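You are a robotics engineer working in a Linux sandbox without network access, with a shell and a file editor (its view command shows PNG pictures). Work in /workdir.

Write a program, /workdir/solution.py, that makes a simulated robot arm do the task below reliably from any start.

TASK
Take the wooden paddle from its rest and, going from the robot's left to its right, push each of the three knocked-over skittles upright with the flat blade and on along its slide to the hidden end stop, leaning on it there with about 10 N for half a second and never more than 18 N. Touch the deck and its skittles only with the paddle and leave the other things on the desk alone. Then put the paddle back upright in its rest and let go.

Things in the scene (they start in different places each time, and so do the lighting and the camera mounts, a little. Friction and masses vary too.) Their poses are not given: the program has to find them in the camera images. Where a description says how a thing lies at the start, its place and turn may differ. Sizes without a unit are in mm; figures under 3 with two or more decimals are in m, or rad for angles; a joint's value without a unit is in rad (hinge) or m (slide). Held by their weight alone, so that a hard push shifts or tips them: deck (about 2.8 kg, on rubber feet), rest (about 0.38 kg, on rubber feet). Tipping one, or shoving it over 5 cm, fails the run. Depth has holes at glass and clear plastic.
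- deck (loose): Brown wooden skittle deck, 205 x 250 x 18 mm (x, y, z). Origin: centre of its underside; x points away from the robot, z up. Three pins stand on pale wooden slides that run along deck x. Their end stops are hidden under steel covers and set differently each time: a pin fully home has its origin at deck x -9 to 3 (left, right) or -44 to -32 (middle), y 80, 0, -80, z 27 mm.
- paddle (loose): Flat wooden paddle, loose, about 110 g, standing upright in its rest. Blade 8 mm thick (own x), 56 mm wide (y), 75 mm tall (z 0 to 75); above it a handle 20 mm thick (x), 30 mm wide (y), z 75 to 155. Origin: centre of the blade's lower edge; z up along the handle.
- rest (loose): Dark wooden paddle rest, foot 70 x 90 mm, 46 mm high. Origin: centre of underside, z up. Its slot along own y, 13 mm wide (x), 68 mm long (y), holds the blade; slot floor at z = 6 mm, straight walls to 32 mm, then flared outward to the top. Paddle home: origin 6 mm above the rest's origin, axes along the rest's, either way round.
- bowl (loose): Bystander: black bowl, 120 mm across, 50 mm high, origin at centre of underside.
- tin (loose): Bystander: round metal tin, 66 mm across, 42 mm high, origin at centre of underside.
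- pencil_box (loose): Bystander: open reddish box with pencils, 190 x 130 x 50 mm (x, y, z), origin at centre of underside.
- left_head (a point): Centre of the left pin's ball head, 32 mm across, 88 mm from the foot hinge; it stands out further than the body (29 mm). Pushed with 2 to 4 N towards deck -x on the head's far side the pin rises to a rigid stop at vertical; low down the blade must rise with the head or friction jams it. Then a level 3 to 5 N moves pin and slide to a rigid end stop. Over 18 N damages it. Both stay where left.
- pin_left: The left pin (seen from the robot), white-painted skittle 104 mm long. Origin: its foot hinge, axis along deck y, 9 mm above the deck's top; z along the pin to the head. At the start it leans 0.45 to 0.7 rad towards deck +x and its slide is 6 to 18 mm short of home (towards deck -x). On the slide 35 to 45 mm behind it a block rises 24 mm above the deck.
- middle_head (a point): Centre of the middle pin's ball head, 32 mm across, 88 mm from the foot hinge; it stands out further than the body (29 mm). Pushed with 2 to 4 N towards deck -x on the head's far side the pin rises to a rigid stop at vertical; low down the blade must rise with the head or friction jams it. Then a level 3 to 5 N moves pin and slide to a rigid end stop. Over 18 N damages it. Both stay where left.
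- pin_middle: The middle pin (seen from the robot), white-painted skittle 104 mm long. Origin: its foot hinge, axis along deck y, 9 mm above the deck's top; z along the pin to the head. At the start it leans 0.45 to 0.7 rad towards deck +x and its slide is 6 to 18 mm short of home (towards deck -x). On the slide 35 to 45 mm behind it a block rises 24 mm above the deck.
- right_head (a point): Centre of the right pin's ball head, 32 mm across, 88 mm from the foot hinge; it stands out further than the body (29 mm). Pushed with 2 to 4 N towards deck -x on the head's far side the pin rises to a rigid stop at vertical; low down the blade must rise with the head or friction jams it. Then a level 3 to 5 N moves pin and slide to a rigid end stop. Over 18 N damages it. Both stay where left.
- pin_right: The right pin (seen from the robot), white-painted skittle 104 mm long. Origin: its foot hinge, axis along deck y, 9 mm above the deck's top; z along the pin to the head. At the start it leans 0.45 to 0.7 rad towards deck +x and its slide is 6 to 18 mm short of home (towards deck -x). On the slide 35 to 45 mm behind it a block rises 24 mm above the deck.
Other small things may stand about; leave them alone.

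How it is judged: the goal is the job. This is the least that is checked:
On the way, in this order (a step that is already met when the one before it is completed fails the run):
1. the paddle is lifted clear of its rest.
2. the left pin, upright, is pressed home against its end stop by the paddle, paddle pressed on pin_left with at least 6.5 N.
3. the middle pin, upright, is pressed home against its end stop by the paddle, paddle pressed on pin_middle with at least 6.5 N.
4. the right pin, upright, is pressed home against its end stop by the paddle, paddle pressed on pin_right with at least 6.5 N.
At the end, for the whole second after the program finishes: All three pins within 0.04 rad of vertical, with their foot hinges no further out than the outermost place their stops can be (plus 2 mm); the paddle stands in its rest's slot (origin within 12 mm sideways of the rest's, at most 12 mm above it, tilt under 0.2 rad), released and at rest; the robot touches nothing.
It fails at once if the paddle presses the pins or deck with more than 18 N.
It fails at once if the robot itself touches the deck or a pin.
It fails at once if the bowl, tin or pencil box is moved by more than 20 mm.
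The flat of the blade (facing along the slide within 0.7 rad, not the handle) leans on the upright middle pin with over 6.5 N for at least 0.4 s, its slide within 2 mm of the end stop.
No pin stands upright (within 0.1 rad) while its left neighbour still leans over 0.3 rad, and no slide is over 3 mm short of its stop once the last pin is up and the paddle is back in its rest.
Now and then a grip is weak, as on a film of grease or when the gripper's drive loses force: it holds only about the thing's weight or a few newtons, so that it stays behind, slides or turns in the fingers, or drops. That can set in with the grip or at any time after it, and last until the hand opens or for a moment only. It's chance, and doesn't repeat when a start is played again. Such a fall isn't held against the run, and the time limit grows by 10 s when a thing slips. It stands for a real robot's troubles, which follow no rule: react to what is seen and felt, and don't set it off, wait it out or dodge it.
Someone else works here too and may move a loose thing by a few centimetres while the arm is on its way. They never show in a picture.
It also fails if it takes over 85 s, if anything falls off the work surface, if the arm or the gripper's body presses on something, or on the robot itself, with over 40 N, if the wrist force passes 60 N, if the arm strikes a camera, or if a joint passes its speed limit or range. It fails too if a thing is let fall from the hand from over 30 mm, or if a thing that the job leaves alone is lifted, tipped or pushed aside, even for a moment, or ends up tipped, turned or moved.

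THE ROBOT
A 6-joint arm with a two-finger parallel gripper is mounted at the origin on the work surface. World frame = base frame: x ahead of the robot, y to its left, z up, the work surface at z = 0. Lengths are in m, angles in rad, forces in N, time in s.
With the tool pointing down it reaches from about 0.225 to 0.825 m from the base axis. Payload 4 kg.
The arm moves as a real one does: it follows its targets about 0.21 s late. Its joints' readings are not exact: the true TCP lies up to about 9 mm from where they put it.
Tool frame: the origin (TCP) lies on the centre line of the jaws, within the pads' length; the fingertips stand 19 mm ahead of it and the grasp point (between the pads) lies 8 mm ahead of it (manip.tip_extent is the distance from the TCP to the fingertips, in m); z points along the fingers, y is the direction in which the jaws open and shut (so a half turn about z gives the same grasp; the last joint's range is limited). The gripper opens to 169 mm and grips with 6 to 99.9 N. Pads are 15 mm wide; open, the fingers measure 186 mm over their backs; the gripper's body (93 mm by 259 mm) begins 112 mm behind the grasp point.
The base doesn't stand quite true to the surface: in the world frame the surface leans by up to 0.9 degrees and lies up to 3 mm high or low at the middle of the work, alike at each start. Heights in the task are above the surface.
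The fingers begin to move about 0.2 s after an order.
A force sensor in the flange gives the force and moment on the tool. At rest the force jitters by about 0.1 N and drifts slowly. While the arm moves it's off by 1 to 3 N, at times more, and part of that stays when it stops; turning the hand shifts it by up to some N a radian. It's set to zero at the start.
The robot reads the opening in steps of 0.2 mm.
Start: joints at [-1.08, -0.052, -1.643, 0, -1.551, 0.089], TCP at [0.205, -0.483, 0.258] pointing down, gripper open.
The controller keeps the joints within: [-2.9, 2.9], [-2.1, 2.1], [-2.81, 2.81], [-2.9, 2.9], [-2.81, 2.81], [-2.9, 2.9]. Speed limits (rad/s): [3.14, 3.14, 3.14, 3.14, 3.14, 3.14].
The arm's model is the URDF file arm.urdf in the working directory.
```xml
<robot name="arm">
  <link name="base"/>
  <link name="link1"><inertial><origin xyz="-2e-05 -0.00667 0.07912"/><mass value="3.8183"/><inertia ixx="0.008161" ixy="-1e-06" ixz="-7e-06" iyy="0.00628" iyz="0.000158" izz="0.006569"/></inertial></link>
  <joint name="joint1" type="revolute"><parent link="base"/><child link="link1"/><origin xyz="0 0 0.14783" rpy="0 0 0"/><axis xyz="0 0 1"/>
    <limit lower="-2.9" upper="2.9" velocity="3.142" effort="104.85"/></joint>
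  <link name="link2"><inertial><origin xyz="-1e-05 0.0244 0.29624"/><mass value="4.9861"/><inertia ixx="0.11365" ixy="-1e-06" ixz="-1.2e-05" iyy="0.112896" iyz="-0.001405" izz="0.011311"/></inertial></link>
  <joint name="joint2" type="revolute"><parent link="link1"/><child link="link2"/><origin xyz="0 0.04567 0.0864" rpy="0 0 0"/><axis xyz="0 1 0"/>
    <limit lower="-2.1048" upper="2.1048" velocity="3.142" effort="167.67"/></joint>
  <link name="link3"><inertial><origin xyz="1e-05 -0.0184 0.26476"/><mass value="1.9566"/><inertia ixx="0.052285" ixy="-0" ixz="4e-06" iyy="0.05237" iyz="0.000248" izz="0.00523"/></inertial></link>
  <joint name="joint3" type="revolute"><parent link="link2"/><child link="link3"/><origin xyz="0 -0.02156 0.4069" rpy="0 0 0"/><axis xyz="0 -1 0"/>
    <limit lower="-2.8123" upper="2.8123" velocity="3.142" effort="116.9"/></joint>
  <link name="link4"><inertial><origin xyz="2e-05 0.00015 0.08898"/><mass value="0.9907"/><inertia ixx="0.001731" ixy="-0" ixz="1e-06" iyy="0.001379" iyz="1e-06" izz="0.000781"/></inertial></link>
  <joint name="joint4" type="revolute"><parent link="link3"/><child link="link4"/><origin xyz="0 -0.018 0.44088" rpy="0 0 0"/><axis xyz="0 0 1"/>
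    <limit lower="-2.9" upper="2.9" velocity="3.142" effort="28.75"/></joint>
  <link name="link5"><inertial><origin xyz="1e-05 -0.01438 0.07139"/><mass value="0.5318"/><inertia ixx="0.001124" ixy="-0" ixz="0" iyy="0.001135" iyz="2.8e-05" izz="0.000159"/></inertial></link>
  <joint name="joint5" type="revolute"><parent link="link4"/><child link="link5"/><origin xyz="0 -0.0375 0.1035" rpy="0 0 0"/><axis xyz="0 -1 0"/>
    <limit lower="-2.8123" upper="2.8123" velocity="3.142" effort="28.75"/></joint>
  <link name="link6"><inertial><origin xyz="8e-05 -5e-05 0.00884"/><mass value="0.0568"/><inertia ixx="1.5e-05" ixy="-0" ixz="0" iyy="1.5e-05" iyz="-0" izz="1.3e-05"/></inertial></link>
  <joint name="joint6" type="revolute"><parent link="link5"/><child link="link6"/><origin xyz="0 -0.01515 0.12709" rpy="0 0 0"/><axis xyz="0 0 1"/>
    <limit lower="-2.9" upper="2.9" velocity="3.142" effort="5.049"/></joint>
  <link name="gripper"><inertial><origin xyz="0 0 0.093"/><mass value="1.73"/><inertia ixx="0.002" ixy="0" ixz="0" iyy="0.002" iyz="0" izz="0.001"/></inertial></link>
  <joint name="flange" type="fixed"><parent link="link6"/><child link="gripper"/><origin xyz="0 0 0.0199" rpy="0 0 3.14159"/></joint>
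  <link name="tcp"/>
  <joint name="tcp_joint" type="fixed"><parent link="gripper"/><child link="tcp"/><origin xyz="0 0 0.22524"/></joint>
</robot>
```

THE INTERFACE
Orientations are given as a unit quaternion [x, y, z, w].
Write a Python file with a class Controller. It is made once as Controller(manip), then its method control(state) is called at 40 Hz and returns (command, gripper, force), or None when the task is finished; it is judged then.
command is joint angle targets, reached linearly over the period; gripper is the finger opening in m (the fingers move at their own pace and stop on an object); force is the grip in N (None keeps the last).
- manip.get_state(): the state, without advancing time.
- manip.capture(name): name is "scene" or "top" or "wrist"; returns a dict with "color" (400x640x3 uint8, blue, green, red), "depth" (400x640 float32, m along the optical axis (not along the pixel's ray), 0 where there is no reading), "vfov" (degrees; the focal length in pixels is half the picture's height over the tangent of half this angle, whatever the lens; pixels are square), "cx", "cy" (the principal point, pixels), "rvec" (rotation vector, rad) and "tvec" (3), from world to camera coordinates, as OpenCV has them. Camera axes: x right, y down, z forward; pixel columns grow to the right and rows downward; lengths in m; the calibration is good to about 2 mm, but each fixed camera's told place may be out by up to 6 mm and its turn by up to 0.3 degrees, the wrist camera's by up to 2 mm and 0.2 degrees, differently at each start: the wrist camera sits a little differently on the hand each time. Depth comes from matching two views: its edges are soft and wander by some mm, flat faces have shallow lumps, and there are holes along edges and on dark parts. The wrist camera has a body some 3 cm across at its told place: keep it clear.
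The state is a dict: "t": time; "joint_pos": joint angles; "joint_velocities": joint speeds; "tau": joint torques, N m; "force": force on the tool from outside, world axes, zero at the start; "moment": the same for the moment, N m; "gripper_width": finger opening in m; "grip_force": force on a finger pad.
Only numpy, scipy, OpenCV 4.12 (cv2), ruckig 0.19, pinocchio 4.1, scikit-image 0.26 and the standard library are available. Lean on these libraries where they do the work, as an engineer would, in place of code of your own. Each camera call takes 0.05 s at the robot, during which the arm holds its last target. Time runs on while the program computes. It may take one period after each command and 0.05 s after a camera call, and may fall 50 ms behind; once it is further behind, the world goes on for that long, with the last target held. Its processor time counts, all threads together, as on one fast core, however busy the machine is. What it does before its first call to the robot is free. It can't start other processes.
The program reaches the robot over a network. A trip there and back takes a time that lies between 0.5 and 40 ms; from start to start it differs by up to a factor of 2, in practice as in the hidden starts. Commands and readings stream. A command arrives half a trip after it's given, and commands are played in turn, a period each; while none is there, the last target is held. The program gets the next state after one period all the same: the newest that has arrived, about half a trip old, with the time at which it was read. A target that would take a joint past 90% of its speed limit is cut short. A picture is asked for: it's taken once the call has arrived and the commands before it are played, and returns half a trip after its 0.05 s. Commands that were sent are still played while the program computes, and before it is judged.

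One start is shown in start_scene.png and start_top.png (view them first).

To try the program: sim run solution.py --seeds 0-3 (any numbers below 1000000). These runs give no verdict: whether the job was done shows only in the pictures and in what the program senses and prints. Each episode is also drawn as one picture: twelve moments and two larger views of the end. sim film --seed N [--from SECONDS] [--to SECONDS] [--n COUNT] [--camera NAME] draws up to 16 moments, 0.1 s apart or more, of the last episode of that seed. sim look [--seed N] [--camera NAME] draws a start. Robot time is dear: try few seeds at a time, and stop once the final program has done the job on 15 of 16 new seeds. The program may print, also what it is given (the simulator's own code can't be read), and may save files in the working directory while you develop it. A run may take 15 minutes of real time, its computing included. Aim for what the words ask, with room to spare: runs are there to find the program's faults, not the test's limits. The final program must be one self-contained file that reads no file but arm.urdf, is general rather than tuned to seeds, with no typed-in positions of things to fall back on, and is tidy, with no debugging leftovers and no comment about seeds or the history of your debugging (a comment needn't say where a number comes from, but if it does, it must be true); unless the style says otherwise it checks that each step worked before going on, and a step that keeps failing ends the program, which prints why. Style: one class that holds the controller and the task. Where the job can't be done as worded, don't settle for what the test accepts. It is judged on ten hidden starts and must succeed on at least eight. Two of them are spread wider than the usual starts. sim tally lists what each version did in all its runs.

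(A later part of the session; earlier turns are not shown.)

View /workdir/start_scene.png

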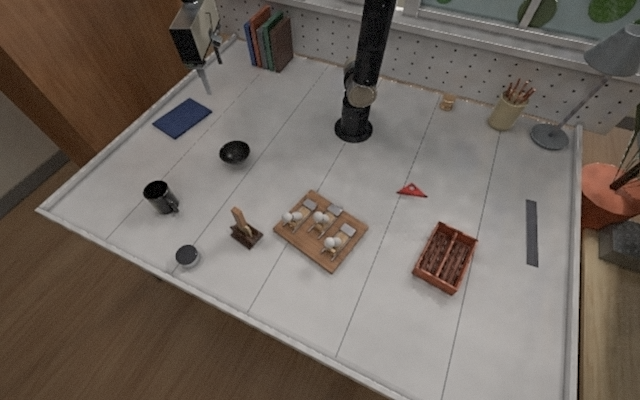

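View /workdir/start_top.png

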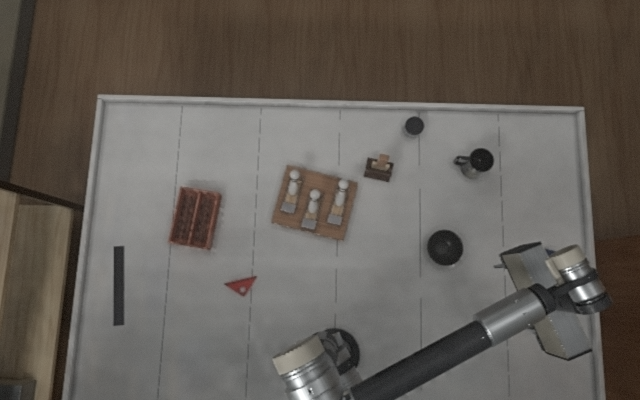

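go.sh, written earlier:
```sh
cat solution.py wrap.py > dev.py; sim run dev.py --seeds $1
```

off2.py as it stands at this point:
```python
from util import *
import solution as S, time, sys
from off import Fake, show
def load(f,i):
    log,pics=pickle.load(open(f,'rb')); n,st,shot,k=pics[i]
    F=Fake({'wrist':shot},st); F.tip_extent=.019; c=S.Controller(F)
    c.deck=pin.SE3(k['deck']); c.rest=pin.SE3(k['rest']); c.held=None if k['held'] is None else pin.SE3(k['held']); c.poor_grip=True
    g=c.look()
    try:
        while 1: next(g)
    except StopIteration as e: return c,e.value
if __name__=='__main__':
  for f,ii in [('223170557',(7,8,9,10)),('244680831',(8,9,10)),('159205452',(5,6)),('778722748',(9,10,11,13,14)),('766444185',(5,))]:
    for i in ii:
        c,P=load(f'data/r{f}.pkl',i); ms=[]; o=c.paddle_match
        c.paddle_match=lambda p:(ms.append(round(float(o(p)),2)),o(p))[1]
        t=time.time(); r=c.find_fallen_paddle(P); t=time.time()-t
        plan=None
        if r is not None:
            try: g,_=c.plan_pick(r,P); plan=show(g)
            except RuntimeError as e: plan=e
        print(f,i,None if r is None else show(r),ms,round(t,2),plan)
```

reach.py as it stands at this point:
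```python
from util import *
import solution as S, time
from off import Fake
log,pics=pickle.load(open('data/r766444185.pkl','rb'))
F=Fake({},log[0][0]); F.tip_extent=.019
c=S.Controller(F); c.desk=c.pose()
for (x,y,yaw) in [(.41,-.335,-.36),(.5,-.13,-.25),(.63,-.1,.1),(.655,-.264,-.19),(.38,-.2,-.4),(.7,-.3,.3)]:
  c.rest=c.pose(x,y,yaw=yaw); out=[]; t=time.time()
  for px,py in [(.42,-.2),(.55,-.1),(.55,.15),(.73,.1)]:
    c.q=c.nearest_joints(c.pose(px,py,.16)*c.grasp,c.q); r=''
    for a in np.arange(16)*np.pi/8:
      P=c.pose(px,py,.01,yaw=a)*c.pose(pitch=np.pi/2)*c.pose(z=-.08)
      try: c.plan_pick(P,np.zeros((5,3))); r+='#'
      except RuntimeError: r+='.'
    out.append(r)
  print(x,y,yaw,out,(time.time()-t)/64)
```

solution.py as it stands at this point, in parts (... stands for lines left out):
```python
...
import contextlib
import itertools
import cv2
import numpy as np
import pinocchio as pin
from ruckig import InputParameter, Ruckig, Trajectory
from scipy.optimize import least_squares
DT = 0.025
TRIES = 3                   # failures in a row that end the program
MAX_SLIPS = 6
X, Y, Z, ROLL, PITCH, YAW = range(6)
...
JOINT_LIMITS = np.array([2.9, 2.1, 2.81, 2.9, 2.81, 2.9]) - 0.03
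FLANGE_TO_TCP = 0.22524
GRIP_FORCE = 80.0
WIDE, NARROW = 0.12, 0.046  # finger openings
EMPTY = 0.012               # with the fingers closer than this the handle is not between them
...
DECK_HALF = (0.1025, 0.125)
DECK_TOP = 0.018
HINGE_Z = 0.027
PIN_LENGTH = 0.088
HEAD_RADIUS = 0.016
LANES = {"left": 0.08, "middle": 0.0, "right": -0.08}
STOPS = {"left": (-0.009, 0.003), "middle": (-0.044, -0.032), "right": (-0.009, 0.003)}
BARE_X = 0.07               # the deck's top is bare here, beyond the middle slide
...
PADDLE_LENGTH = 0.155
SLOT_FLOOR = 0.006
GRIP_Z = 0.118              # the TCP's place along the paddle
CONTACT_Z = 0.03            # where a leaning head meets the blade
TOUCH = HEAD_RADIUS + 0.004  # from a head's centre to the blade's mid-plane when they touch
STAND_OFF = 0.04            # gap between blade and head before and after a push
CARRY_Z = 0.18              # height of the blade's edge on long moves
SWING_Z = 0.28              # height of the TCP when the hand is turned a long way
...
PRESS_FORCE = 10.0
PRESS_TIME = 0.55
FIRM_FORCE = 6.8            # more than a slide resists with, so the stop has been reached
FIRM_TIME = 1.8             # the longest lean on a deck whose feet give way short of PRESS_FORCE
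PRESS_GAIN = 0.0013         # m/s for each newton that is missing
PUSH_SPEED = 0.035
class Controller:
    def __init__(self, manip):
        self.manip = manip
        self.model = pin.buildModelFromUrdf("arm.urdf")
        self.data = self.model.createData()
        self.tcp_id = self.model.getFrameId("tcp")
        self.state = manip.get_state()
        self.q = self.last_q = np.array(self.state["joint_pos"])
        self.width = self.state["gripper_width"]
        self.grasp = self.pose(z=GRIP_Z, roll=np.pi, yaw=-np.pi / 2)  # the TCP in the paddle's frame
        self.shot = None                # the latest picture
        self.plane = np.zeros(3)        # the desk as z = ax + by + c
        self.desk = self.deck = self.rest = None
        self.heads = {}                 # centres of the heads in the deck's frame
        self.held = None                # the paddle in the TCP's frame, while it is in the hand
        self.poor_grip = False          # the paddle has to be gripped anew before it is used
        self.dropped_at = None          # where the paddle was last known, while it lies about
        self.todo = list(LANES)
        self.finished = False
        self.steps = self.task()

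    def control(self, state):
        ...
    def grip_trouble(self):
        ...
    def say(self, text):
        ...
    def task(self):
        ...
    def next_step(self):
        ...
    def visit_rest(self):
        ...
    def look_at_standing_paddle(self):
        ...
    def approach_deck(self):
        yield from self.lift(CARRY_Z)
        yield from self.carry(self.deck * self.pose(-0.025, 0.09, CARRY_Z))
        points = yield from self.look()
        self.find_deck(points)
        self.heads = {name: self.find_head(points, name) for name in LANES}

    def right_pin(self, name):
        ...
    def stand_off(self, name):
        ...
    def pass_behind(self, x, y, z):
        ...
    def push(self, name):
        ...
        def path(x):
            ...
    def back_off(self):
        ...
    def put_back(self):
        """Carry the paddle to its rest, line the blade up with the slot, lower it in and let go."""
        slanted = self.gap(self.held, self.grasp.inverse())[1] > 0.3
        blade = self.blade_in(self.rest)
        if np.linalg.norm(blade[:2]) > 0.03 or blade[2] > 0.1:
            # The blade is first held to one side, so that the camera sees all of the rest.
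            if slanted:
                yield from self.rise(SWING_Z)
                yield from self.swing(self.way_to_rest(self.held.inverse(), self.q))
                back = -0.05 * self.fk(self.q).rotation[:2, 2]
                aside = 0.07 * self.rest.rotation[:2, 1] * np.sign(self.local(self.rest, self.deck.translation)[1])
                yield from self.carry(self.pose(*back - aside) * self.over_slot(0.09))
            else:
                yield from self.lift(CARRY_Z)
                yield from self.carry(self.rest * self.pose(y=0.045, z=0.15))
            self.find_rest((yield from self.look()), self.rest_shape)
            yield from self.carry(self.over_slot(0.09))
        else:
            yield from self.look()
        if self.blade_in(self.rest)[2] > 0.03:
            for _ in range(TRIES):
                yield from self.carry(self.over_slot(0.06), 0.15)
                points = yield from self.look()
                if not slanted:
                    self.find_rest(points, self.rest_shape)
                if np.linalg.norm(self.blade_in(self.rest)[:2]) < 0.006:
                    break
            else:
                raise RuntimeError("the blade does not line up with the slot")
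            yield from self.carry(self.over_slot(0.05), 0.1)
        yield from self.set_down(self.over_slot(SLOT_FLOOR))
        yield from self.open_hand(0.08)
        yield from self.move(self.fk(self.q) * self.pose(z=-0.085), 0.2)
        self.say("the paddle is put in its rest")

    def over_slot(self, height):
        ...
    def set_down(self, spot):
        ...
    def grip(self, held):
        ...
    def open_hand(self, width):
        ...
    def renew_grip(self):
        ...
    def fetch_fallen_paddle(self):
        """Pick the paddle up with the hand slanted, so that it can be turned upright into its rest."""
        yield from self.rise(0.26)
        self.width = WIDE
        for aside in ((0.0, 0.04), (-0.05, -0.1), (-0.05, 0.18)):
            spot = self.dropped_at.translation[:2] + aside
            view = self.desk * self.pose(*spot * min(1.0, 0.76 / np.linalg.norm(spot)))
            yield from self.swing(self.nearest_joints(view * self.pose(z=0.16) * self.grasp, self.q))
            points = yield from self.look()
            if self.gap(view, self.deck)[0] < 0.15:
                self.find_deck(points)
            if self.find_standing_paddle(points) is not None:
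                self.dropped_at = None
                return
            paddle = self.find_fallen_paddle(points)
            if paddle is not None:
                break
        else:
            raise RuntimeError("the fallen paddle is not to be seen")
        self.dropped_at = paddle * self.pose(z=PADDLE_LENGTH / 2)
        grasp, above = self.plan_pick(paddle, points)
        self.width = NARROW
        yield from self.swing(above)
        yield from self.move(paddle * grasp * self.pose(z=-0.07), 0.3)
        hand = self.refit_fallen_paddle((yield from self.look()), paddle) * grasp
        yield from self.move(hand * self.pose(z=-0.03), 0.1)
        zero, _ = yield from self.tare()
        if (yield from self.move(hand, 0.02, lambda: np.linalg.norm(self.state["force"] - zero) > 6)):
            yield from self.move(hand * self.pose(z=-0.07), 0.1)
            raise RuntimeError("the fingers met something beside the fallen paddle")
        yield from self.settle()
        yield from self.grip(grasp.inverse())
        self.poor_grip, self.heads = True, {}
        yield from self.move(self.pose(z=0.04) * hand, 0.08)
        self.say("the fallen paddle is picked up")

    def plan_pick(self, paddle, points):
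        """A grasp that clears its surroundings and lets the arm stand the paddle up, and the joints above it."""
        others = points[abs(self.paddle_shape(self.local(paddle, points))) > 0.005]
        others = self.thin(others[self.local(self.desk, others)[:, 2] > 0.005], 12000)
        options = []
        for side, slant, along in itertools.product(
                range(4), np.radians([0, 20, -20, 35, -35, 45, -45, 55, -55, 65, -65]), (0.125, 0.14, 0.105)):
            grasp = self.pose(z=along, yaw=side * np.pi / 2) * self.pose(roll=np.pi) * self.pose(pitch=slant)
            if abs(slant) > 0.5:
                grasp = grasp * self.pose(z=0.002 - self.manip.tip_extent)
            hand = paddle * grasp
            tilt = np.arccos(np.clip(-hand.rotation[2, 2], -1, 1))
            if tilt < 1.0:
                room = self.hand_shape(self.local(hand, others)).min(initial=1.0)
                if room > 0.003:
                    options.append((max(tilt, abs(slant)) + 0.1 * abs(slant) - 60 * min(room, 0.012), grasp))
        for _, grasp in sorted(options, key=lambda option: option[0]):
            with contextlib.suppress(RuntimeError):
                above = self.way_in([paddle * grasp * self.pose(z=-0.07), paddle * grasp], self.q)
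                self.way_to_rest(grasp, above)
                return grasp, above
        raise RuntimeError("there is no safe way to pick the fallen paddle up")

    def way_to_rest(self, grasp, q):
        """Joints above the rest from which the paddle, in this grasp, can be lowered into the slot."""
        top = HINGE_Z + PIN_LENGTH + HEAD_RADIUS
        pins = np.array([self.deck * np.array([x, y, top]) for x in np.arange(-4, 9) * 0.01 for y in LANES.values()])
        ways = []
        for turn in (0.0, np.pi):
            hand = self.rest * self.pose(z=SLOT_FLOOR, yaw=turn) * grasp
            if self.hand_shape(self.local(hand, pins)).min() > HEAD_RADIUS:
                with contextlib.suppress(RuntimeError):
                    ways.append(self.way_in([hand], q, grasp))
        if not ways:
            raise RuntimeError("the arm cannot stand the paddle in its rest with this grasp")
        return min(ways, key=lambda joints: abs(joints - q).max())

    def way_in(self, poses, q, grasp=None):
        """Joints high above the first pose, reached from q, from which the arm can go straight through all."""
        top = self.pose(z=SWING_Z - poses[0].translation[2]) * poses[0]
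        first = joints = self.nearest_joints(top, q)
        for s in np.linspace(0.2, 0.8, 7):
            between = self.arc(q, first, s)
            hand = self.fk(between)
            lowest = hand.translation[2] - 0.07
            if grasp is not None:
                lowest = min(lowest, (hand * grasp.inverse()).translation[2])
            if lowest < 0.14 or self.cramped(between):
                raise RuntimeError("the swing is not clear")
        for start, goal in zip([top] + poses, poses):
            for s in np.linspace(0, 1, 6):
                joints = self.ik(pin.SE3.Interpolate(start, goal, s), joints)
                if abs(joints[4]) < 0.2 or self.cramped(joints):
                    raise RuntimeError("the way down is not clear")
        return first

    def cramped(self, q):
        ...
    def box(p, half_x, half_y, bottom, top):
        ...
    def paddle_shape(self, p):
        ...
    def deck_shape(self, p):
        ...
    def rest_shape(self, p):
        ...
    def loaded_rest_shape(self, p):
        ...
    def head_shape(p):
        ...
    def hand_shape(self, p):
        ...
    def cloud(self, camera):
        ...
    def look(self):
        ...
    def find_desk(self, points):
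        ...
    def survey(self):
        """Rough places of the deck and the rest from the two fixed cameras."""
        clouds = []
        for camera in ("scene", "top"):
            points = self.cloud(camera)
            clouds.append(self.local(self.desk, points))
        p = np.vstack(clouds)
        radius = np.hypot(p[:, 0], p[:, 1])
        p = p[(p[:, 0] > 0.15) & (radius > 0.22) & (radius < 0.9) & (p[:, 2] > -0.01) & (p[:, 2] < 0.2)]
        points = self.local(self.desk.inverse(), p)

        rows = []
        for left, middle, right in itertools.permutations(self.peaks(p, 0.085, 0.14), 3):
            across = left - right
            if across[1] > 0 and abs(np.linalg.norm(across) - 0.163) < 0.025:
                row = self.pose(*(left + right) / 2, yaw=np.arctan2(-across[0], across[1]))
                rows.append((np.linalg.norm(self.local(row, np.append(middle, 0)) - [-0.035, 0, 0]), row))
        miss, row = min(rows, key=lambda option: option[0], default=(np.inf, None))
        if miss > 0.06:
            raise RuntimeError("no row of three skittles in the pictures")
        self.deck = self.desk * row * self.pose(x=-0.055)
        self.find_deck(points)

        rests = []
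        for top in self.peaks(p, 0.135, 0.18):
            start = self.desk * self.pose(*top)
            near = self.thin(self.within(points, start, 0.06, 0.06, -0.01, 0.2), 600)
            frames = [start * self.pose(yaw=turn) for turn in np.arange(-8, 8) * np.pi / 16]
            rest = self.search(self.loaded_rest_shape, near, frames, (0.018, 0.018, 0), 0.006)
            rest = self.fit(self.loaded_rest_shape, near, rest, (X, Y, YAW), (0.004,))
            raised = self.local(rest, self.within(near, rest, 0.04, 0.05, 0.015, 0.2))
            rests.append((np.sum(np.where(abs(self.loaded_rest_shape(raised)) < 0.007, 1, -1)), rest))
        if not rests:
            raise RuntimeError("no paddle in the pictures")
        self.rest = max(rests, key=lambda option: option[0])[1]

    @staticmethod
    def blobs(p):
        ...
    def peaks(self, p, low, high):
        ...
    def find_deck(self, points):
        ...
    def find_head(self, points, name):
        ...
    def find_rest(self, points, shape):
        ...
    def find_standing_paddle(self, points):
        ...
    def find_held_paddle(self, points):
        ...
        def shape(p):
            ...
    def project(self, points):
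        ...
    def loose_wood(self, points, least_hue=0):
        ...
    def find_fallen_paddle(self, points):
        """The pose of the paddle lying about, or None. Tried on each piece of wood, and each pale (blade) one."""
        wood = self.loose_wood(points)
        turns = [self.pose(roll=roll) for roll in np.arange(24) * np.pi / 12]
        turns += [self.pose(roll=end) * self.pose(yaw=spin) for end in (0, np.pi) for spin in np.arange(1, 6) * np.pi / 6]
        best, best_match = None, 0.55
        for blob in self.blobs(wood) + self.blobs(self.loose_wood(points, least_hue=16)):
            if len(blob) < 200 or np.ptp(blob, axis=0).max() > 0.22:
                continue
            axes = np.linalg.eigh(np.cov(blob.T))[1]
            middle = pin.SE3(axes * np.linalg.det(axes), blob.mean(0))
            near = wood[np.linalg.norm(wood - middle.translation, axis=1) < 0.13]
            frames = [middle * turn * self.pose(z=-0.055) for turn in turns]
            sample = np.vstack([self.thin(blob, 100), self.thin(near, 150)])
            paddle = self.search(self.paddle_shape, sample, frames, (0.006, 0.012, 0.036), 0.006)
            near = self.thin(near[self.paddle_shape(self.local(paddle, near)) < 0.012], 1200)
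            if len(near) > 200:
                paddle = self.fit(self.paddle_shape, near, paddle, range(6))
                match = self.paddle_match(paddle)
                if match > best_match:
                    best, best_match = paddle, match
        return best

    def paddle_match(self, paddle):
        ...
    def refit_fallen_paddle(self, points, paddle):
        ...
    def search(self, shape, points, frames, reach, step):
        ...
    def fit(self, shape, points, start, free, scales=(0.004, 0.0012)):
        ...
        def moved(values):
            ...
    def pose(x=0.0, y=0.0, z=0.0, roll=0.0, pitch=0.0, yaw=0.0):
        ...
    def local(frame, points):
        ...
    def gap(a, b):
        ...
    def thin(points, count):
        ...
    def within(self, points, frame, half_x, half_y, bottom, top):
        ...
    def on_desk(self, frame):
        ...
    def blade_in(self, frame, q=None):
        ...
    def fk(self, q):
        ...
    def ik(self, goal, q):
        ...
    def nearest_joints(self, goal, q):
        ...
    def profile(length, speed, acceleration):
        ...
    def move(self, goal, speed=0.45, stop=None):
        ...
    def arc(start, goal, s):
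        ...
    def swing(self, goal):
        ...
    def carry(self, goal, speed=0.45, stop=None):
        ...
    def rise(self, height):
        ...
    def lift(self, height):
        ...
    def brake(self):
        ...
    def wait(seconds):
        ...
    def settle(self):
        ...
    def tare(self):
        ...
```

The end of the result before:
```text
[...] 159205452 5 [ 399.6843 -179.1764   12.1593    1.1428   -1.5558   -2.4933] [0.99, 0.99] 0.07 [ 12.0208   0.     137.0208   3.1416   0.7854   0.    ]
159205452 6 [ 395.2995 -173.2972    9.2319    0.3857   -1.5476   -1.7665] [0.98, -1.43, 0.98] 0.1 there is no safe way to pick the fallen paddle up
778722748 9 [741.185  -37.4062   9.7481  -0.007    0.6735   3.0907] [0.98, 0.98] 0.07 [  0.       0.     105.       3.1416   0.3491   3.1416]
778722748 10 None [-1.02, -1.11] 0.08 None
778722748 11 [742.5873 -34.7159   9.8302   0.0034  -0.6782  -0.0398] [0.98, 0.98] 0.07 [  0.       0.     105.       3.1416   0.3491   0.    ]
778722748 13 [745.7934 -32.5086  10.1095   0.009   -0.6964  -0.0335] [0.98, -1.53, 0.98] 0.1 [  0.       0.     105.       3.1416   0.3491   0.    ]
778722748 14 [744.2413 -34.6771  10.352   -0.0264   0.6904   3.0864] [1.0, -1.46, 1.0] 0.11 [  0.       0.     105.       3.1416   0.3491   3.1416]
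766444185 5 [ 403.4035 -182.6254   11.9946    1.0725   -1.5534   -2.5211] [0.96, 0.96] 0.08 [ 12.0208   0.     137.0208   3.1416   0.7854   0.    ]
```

```bash
cd /workdir; cat > off3.py <<'E'
from off2 import *
ims=[]
for f,i in [('223170557',7),('223170557',8),('244680831',8),('778722748',10)]:
    c,P=load(f'data/r{f}.pkl',i); im=c.shot['color'].copy(); hsv=cv2.cvtColor(cv2.blur(im,(3,3)),cv2.COLOR_BGR2HSV)
    if (f,i)==('223170557',7): print('blade',hsv[205,290],hsv[215,285],'handle',hsv[255,275],'box',hsv[215,350],hsv[250,308],'deck',hsv[165,340])
    if (f,i)==('244680831',8): print('blade',hsv[180,238],'handle',hsv[135,268],'box',hsv[250,460],'deck',hsv[190,430])
    for h,col in((0,(255,0,0)),(16,(0,255,0))):
        v,u,_=c.project(c.loose_wood(P,h)); im[v,u]=col
    o=c.paddle_match
    def pm(p):
        k=np.array([p*np.array(x,float) for x in[(0,-.028,0),(0,.028,0),(0,.028,.075),(0,0,.155),(0,-.028,.075)]]); v,u,_=c.project(k); cv2.polylines(im,[np.c_[u,v]],True,(0,0,255)); return o(p)
    c.paddle_match=pm; r=c.find_fallen_paddle(P); ims.append(im)
    if f=='244680831':
        w=c.way_in
        def wi(ps,q,g=None):
            try: return w(ps,q,g)
            except RuntimeError as e: print(g is not None,show(r.inverse()*ps[-1]),e); raise
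        c.way_in=wi
        try: c.plan_pick(r,P)
        except RuntimeError: pass
cv2.imwrite('m.png',np.vstack([np.hstack(ims[:2]),np.hstack(ims[2:])]))
E
python off3.py
```

View /workdir/m.png

```text
blade [ 16  72 160] [ 16  73 160] handle [ 12  94 111] box [  8 101 116] [  9  89 126] deck [12 37 90]
blade [ 19  71 155] handle [ 12 103 121] box [  9  97 126] deck [ 12  93 121]
```

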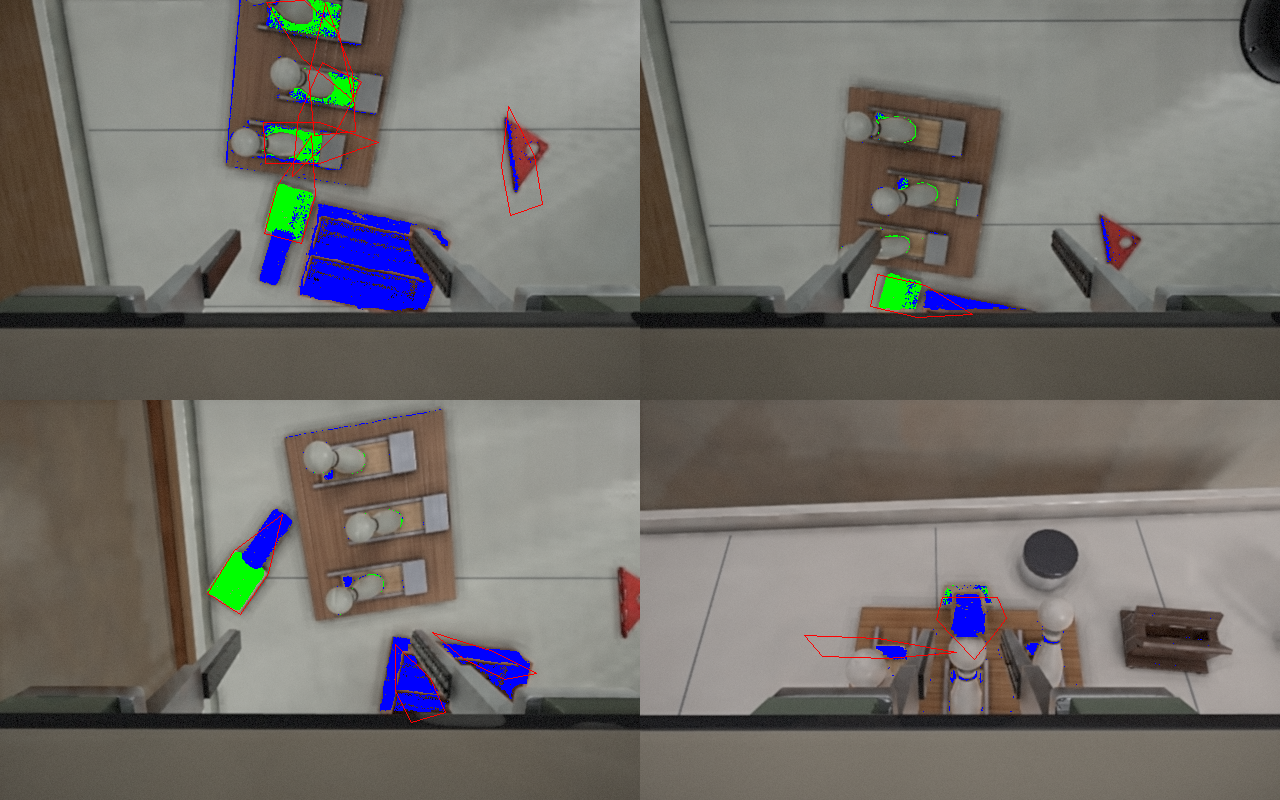

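```bash
cd /workdir; python - <<'E'
s=open('solution.py').read()
def between(a,b,new):
    global s
    i=s.index(a); j=s.index(b,i); s=s[:i]+new+s[j:]
def rep(a,b):
    global s
    assert a in s,a
    s=s.replace(a,b)
rep("least_hue=16","least_hue=15")
rep('''        for side, slant, along in itertools.product(
                range(4), np.radians([0, 20, -20, 35, -35, 45, -45, 55, -55, 65, -65]), (0.125, 0.14, 0.105)):''','''        slants = np.radians([-85, -75, -65, -55, -45, -35, -20, 0, 20, 35, 45, 55, 65])
        for side, slant, along in itertools.product(range(4), slants, (0.125, 0.14, 0.105)):''')
between("                back = -0.05","            else:\n                yield from self.lift(CARRY_Z)",'''                yield from self.move(self.beside_slot(self.over_slot(0.09) * self.held.inverse()))
''')
between("        top = HINGE_Z + PIN_LENGTH + HEAD_RADIUS","        if not ways:",'''        ways = []
        for turn in (0.0, np.pi):
            over, home = (self.rest * self.pose(z=height, yaw=turn) * grasp for height in (0.09, SLOT_FLOOR))
            poses = [self.beside_slot(over), over, home]
            if all(self.hand_shape(self.local(hand, self.clutter)).min(initial=1.0) > 0.02 for hand in poses):
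                with contextlib.suppress(RuntimeError):
                    ways.append(self.way_in(poses, q, grasp))
''')
rep('''    def way_in(self''','''    def beside_slot(self, hand):
        """A slanted hand over the rest, drawn back and away from the deck so that its camera sees the rest."""
        back = 0.09 * hand.rotation[:2, 2]
        aside = 0.07 * self.rest.rotation[:2, 1] * np.sign(self.local(self.rest, self.deck.translation)[1])
        return self.pose(*-back - aside) * hand

    def way_in(self''')
rep('''        self.rest = max(rests, key=lambda option: option[0])[1]
''','''        self.rest = max(rests, key=lambda option: option[0])[1]
        standing = (p[:, 2] > 0.025) & (p[:, 2] < 0.15) & (self.box(self.local(self.rest, points), 0.05, 0.06, -1, 1) > 0)
        self.clutter = self.thin(points[standing], 3000)
''')
rep('''        self.heads = {}                 #''','''        self.clutter = None             # points on the other things that stand on the desk
        self.heads = {}                 #''')
rep('''            if self.gap(view, self.deck)[0] < 0.15:
''','''            self.deck, self.rest = self.on_desk(self.deck), self.on_desk(self.rest)
            if self.gap(view, self.deck)[0] < 0.15:
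''')
open('solution.py','w').write(s)
E
sed -i 's/    except StopIteration as e: return c,e.value/    except StopIteration as e:\n        P=e.value; F.d.update(scene=pics[0][2],top=pics[1][2]); c2=S.Controller(F); c2.survey(); c.clutter=c2.clutter; c.deck=c.on_desk(c.deck); return c,P/' off2.py; sed -i 's/c.desk=c.pose()/c.desk=c.pose(); c.deck=c.pose(.55,.2); c.clutter=np.zeros((0,3))/' reach.py; python off2.py; python reach.py
```

```text
223170557 7 None [-0.13, -1.06] 0.09 None
223170557 8 None [-0.79] 0.04 None
223170557 9 [540.5438 365.828   22.3615  -0.0579  -1.5447  -1.8183] [-1.83, 0.95] 0.07 [ 16.4207   0.     109.3999   3.1416   1.309   -0.    ]
223170557 10 None [-1.44, -0.61, -1.01] 0.1 None
244680831 8 [821.4182 319.2554  22.5628   2.9625  -1.5456  -2.0109] [-1.09, -0.43, 0.99, 0.99] 0.13 [ 16.9353   0.     106.4816   3.1416   1.4835  -0.    ]
244680831 9 [821.5245 318.5773  22.1276   3.0134  -1.5485  -2.0702] [0.04, -1.3, 1.0, 1.0] 0.13 [ 16.9353   0.     106.4816   3.1416   1.4835  -0.    ]
244680831 10 [821.1271 316.997   22.3505   3.0753  -1.552   -2.1292] [-1.03, -1.57, -1.17, -1.0, -1.42, 1.0, -0.3, 1.0] 0.25 there is no safe way to pick the fallen paddle up
159205452 5 [ 399.6833 -179.1749   12.1593    1.1427   -1.5558   -2.4932] [0.99, 0.99] 0.07 [ 12.0208   0.     137.0208   3.1416   0.7854   0.    ]
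159205452 6 [ 395.2995 -173.2972    9.2319    0.3857   -1.5476   -1.7665] [0.98, -1.43, 0.98] 0.1 there is no safe way to pick the fallen paddle up
778722748 9 [741.185  -37.4062   9.7481  -0.007    0.6735   3.0907] [0.98, 0.98] 0.07 [  0.       0.     105.       3.1416   0.3491   3.1416]
778722748 10 [739.0141 -35.6442  12.2842   0.0182  -0.672   -0.0496] [-1.01, -1.13, 0.91] 0.1 [  0.       0.     105.       3.1416   0.3491   0.    ]
778722748 11 [742.5873 -34.7159   9.8302   0.0034  -0.6782  -0.0398] [0.98, 0.98] 0.07 [  0.       0.     105.       3.1416   0.3491   0.    ]
778722748 13 [745.7934 -32.5086  10.1095   0.009   -0.6964  -0.0335] [0.98, -1.36, 0.98] 0.1 [  0.       0.     105.       3.1416   0.3491   0.    ]
778722748 14 [744.2413 -34.6771  10.352   -0.0264   0.6904   3.0864] [1.0, -1.5, 1.0] 0.11 [  0.       0.     105.       3.1416   0.3491   3.1416]
766444185 5 [ 403.4035 -182.6254   11.9946    1.0725   -1.5534   -2.5211] [0.96, 0.96] 0.08 [ 12.0208   0.     137.0208   3.1416   0.7854   0.    ]
0.41 -0.335 -0.36 ['################', '################', '################', '..##############'] 0.01661115139722824
0.5 -0.13 -0.25 ['...###..#####...', '....###..####...', '.....###..####..', '....#########...'] 0.04925141483545303
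0.63 -0.1 0.1 ['################', '################', '################', '..##############'] 0.01644701138138771
0.655 -0.264 -0.19 ['################', '################', '################', '..##############'] 0.0166950486600399
0.38 -0.2 -0.4 ['...###..#####...', '....###..####...', '.....###..####..', '....#########...'] 0.04522031918168068
0.7 -0.3 0.3 ['################', '################', '################', '..##############'] 0.016255732625722885
```

```bash
cd /workdir; sh go.sh 10-17 | grep -v "drawn"
```

```text
seed 10: ran (45.13 s, 0.09 s of it while the program computed)
  peaks (forces smoothed over 0.04 s; joint_speed as a share of its limit): {'wrist_N': 10.02, 'joint_speed': 0.48}
  printed:
    log data/r596219904.pkl
    deck [526.122  77.583   6.552   0.015   0.008  -0.2  ] rest [ 545.289 -185.975    2.178    0.017    0.       0.258]
      5.7 s  the paddle is lifted from its rest
     17.4 s  the left skittle is home at x = 0.5 mm, pressed with 9.7 N
     26.2 s  the middle skittle is home at x = -35.0 mm, pressed with 9.7 N
     35.5 s  the right skittle is home at x = -8.3 mm, pressed with 9.6 N
     43.4 s  the paddle is put in its rest
     43.7 s     standing [  1.421  -2.164 161.166]
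     43.7 s  done: all three skittles are home and the paddle stands in its rest
seed 11: ran (45.5 s, 0.1 s of it while the program computed)
  peaks (forces smoothed over 0.04 s; joint_speed as a share of its limit): {'wrist_N': 9.92, 'joint_speed': 0.49}
  printed:
    log data/r596219995.pkl
    deck [462.331 186.539   0.905   0.01    0.009  -0.275] rest [ 352.603 -282.869   -4.298    0.01     0.009   -0.28 ]
      5.9 s  the paddle is lifted from its rest
     18.3 s  the left skittle is home at x = -1.8 mm, pressed with 9.7 N
     26.2 s  the middle skittle is home at x = -35.2 mm, pressed with 9.5 N
     35.2 s  the right skittle is home at x = 2.4 mm, pressed with 9.7 N
     43.6 s  the paddle is put in its rest
     44.1 s     standing [  0.724  -1.04  160.649]
     44.1 s  done: all three skittles are home and the paddle stands in its rest
seed 12: ran (46.47 s, 0.11 s of it while the program computed)
  peaks (forces smoothed over 0.04 s; joint_speed as a share of its limit): {'wrist_N': 9.78, 'joint_speed': 0.51}
  printed:
    log data/r596220605.pkl
    deck [445.448  65.839  -1.902   0.014   0.004  -0.175] rest [ 404.272 -236.754   -6.36     0.014    0.006   -0.349]
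      5.7 s  the paddle is lifted from its rest
     17.9 s  the left skittle is home at x = -8.4 mm, pressed with 9.6 N
     26.8 s  the middle skittle is home at x = -40.3 mm, pressed with 9.8 N
     35.9 s  the right skittle is home at x = -5.5 mm, pressed with 9.6 N
     44.6 s  the paddle is put in its rest
     45.0 s     standing [  0.819  -1.018 160.251]
     45.0 s  done: all three skittles are home and the paddle stands in its rest
seed 13: ran (46.55 s, 0.14 s of it while the program computed)
  peaks (forces smoothed over 0.04 s; joint_speed as a share of its limit): {'wrist_N': 9.83, 'joint_speed': 0.49}; upsets: ['deck was moved 32 mm at 10.0 s']
  printed:
    log data/r596219892.pkl
    deck [568.831 121.904   9.347   0.013   0.001  -0.133] rest [ 417.864 -308.74     3.459    0.013    0.004   -0.403]
      5.6 s  the paddle is lifted from its rest
     10.6 s  the deck has moved by 30 mm
     18.2 s  the left skittle is home at x = 0.2 mm, pressed with 9.7 N
     26.7 s  the middle skittle is home at x = -39.4 mm, pressed with 9.6 N
     36.6 s  the right skittle is home at x = -6.2 mm, pressed with 9.6 N
     44.8 s  the paddle is put in its rest
     45.1 s     standing [  0.614  -1.997 160.732]
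     45.1 s  done: all three skittles are home and the paddle stands in its rest
seed 14: ran (44.93 s, 0.07 s of it while the program computed)
  peaks (forces smoothed over 0.04 s; joint_speed as a share of its limit): {'wrist_N': 9.93, 'joint_speed': 0.47}
  printed:
    log data/r638750194.pkl
    deck [452.162  -0.184   4.313   0.013   0.001   0.204] rest [ 598.876 -177.123    1.592    0.013    0.002    0.13 ]
      5.5 s  the paddle is lifted from its rest
     16.5 s  the left skittle is home at x = -8.2 mm, pressed with 9.4 N
     25.7 s  the middle skittle is home at x = -40.9 mm, pressed with 9.6 N
     35.2 s  the right skittle is home at x = -9.1 mm, pressed with 9.7 N
     43.1 s  the paddle is put in its rest
     43.5 s     standing [  0.449  -1.585 160.821]
     43.5 s  done: all three skittles are home and the paddle stands in its rest
seed 15: ran (48.73 s, 0.05 s of it while the program computed)
  peaks (forces smoothed over 0.04 s; joint_speed as a share of its limit): {'wrist_N': 9.89, 'joint_speed': 0.46}
  printed:
    log data/r638806303.pkl
    deck [507.838 109.678   7.989   0.013   0.009  -0.244] rest [ 438.309 -378.129    1.091    0.014    0.008   -0.177]
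      4.7 s  the grip is only 4 N; gripping again
      7.0 s  the paddle is lifted from its rest
     19.4 s  the left skittle is home at x = -0.8 mm, pressed with 9.7 N
     28.6 s  the middle skittle is home at x = -40.4 mm, pressed with 9.7 N
     37.5 s  the right skittle is home at x = 1.2 mm, pressed with 9.8 N
     46.7 s  the paddle is put in its rest
     47.3 s     standing [  2.069  -0.341 160.193]
     47.3 s  done: all three skittles are home and the paddle stands in its rest
seed 16: ran (46.64 s, 0.06 s of it while the program computed)
  peaks (forces smoothed over 0.04 s; joint_speed as a share of its limit): {'wrist_N': 9.79, 'joint_speed': 0.47}; upsets: ['deck was moved 20 mm at 9.6 s']
  printed:
    log data/r639158294.pkl
    deck [539.439 119.581   1.529   0.01    0.003  -0.089] rest [ 614.412 -164.833   -1.663    0.011    0.       0.228]
      5.4 s  the paddle is lifted from its rest
     10.2 s  the deck has moved by 20 mm
     18.4 s  the left skittle is home at x = 1.9 mm, pressed with 9.7 N
     27.5 s  the middle skittle is home at x = -41.8 mm, pressed with 9.8 N
     36.6 s  the right skittle is home at x = -5.9 mm, pressed with 9.6 N
     44.5 s  the paddle is put in its rest
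     45.2 s     standing [  0.718  -1.591 160.913]
     45.2 s  done: all three skittles are home and the paddle stands in its rest
seed 17: ran (45.69 s, 0.06 s of it while the program computed)
  peaks (forces smoothed over 0.04 s; joint_speed as a share of its limit): {'wrist_N': 9.9, 'joint_speed': 0.46}
  printed:
    log data/r640523698.pkl
    deck [569.39   67.611  -1.544   0.014   0.007  -0.088] rest [ 429.067 -214.937   -4.796    0.015    0.004    0.092]
      5.8 s     held [-0.     2.379  0.817  0.003  0.     0.   ] n=167763
      5.8 s  the paddle is lifted from its rest
     17.9 s  the left skittle is home at x = -2.8 mm, pressed with 9.5 N
     27.0 s  the middle skittle is home at x = -43.6 mm, pressed with 9.7 N
     36.0 s  the right skittle is home at x = -4.4 mm, pressed with 9.7 N
     44.0 s  the paddle is put in its rest
     44.3 s     standing [  0.589  -1.747 161.091]
     44.3 s  done: all three skittles are home and the paddle stands in its rest
8 run
```

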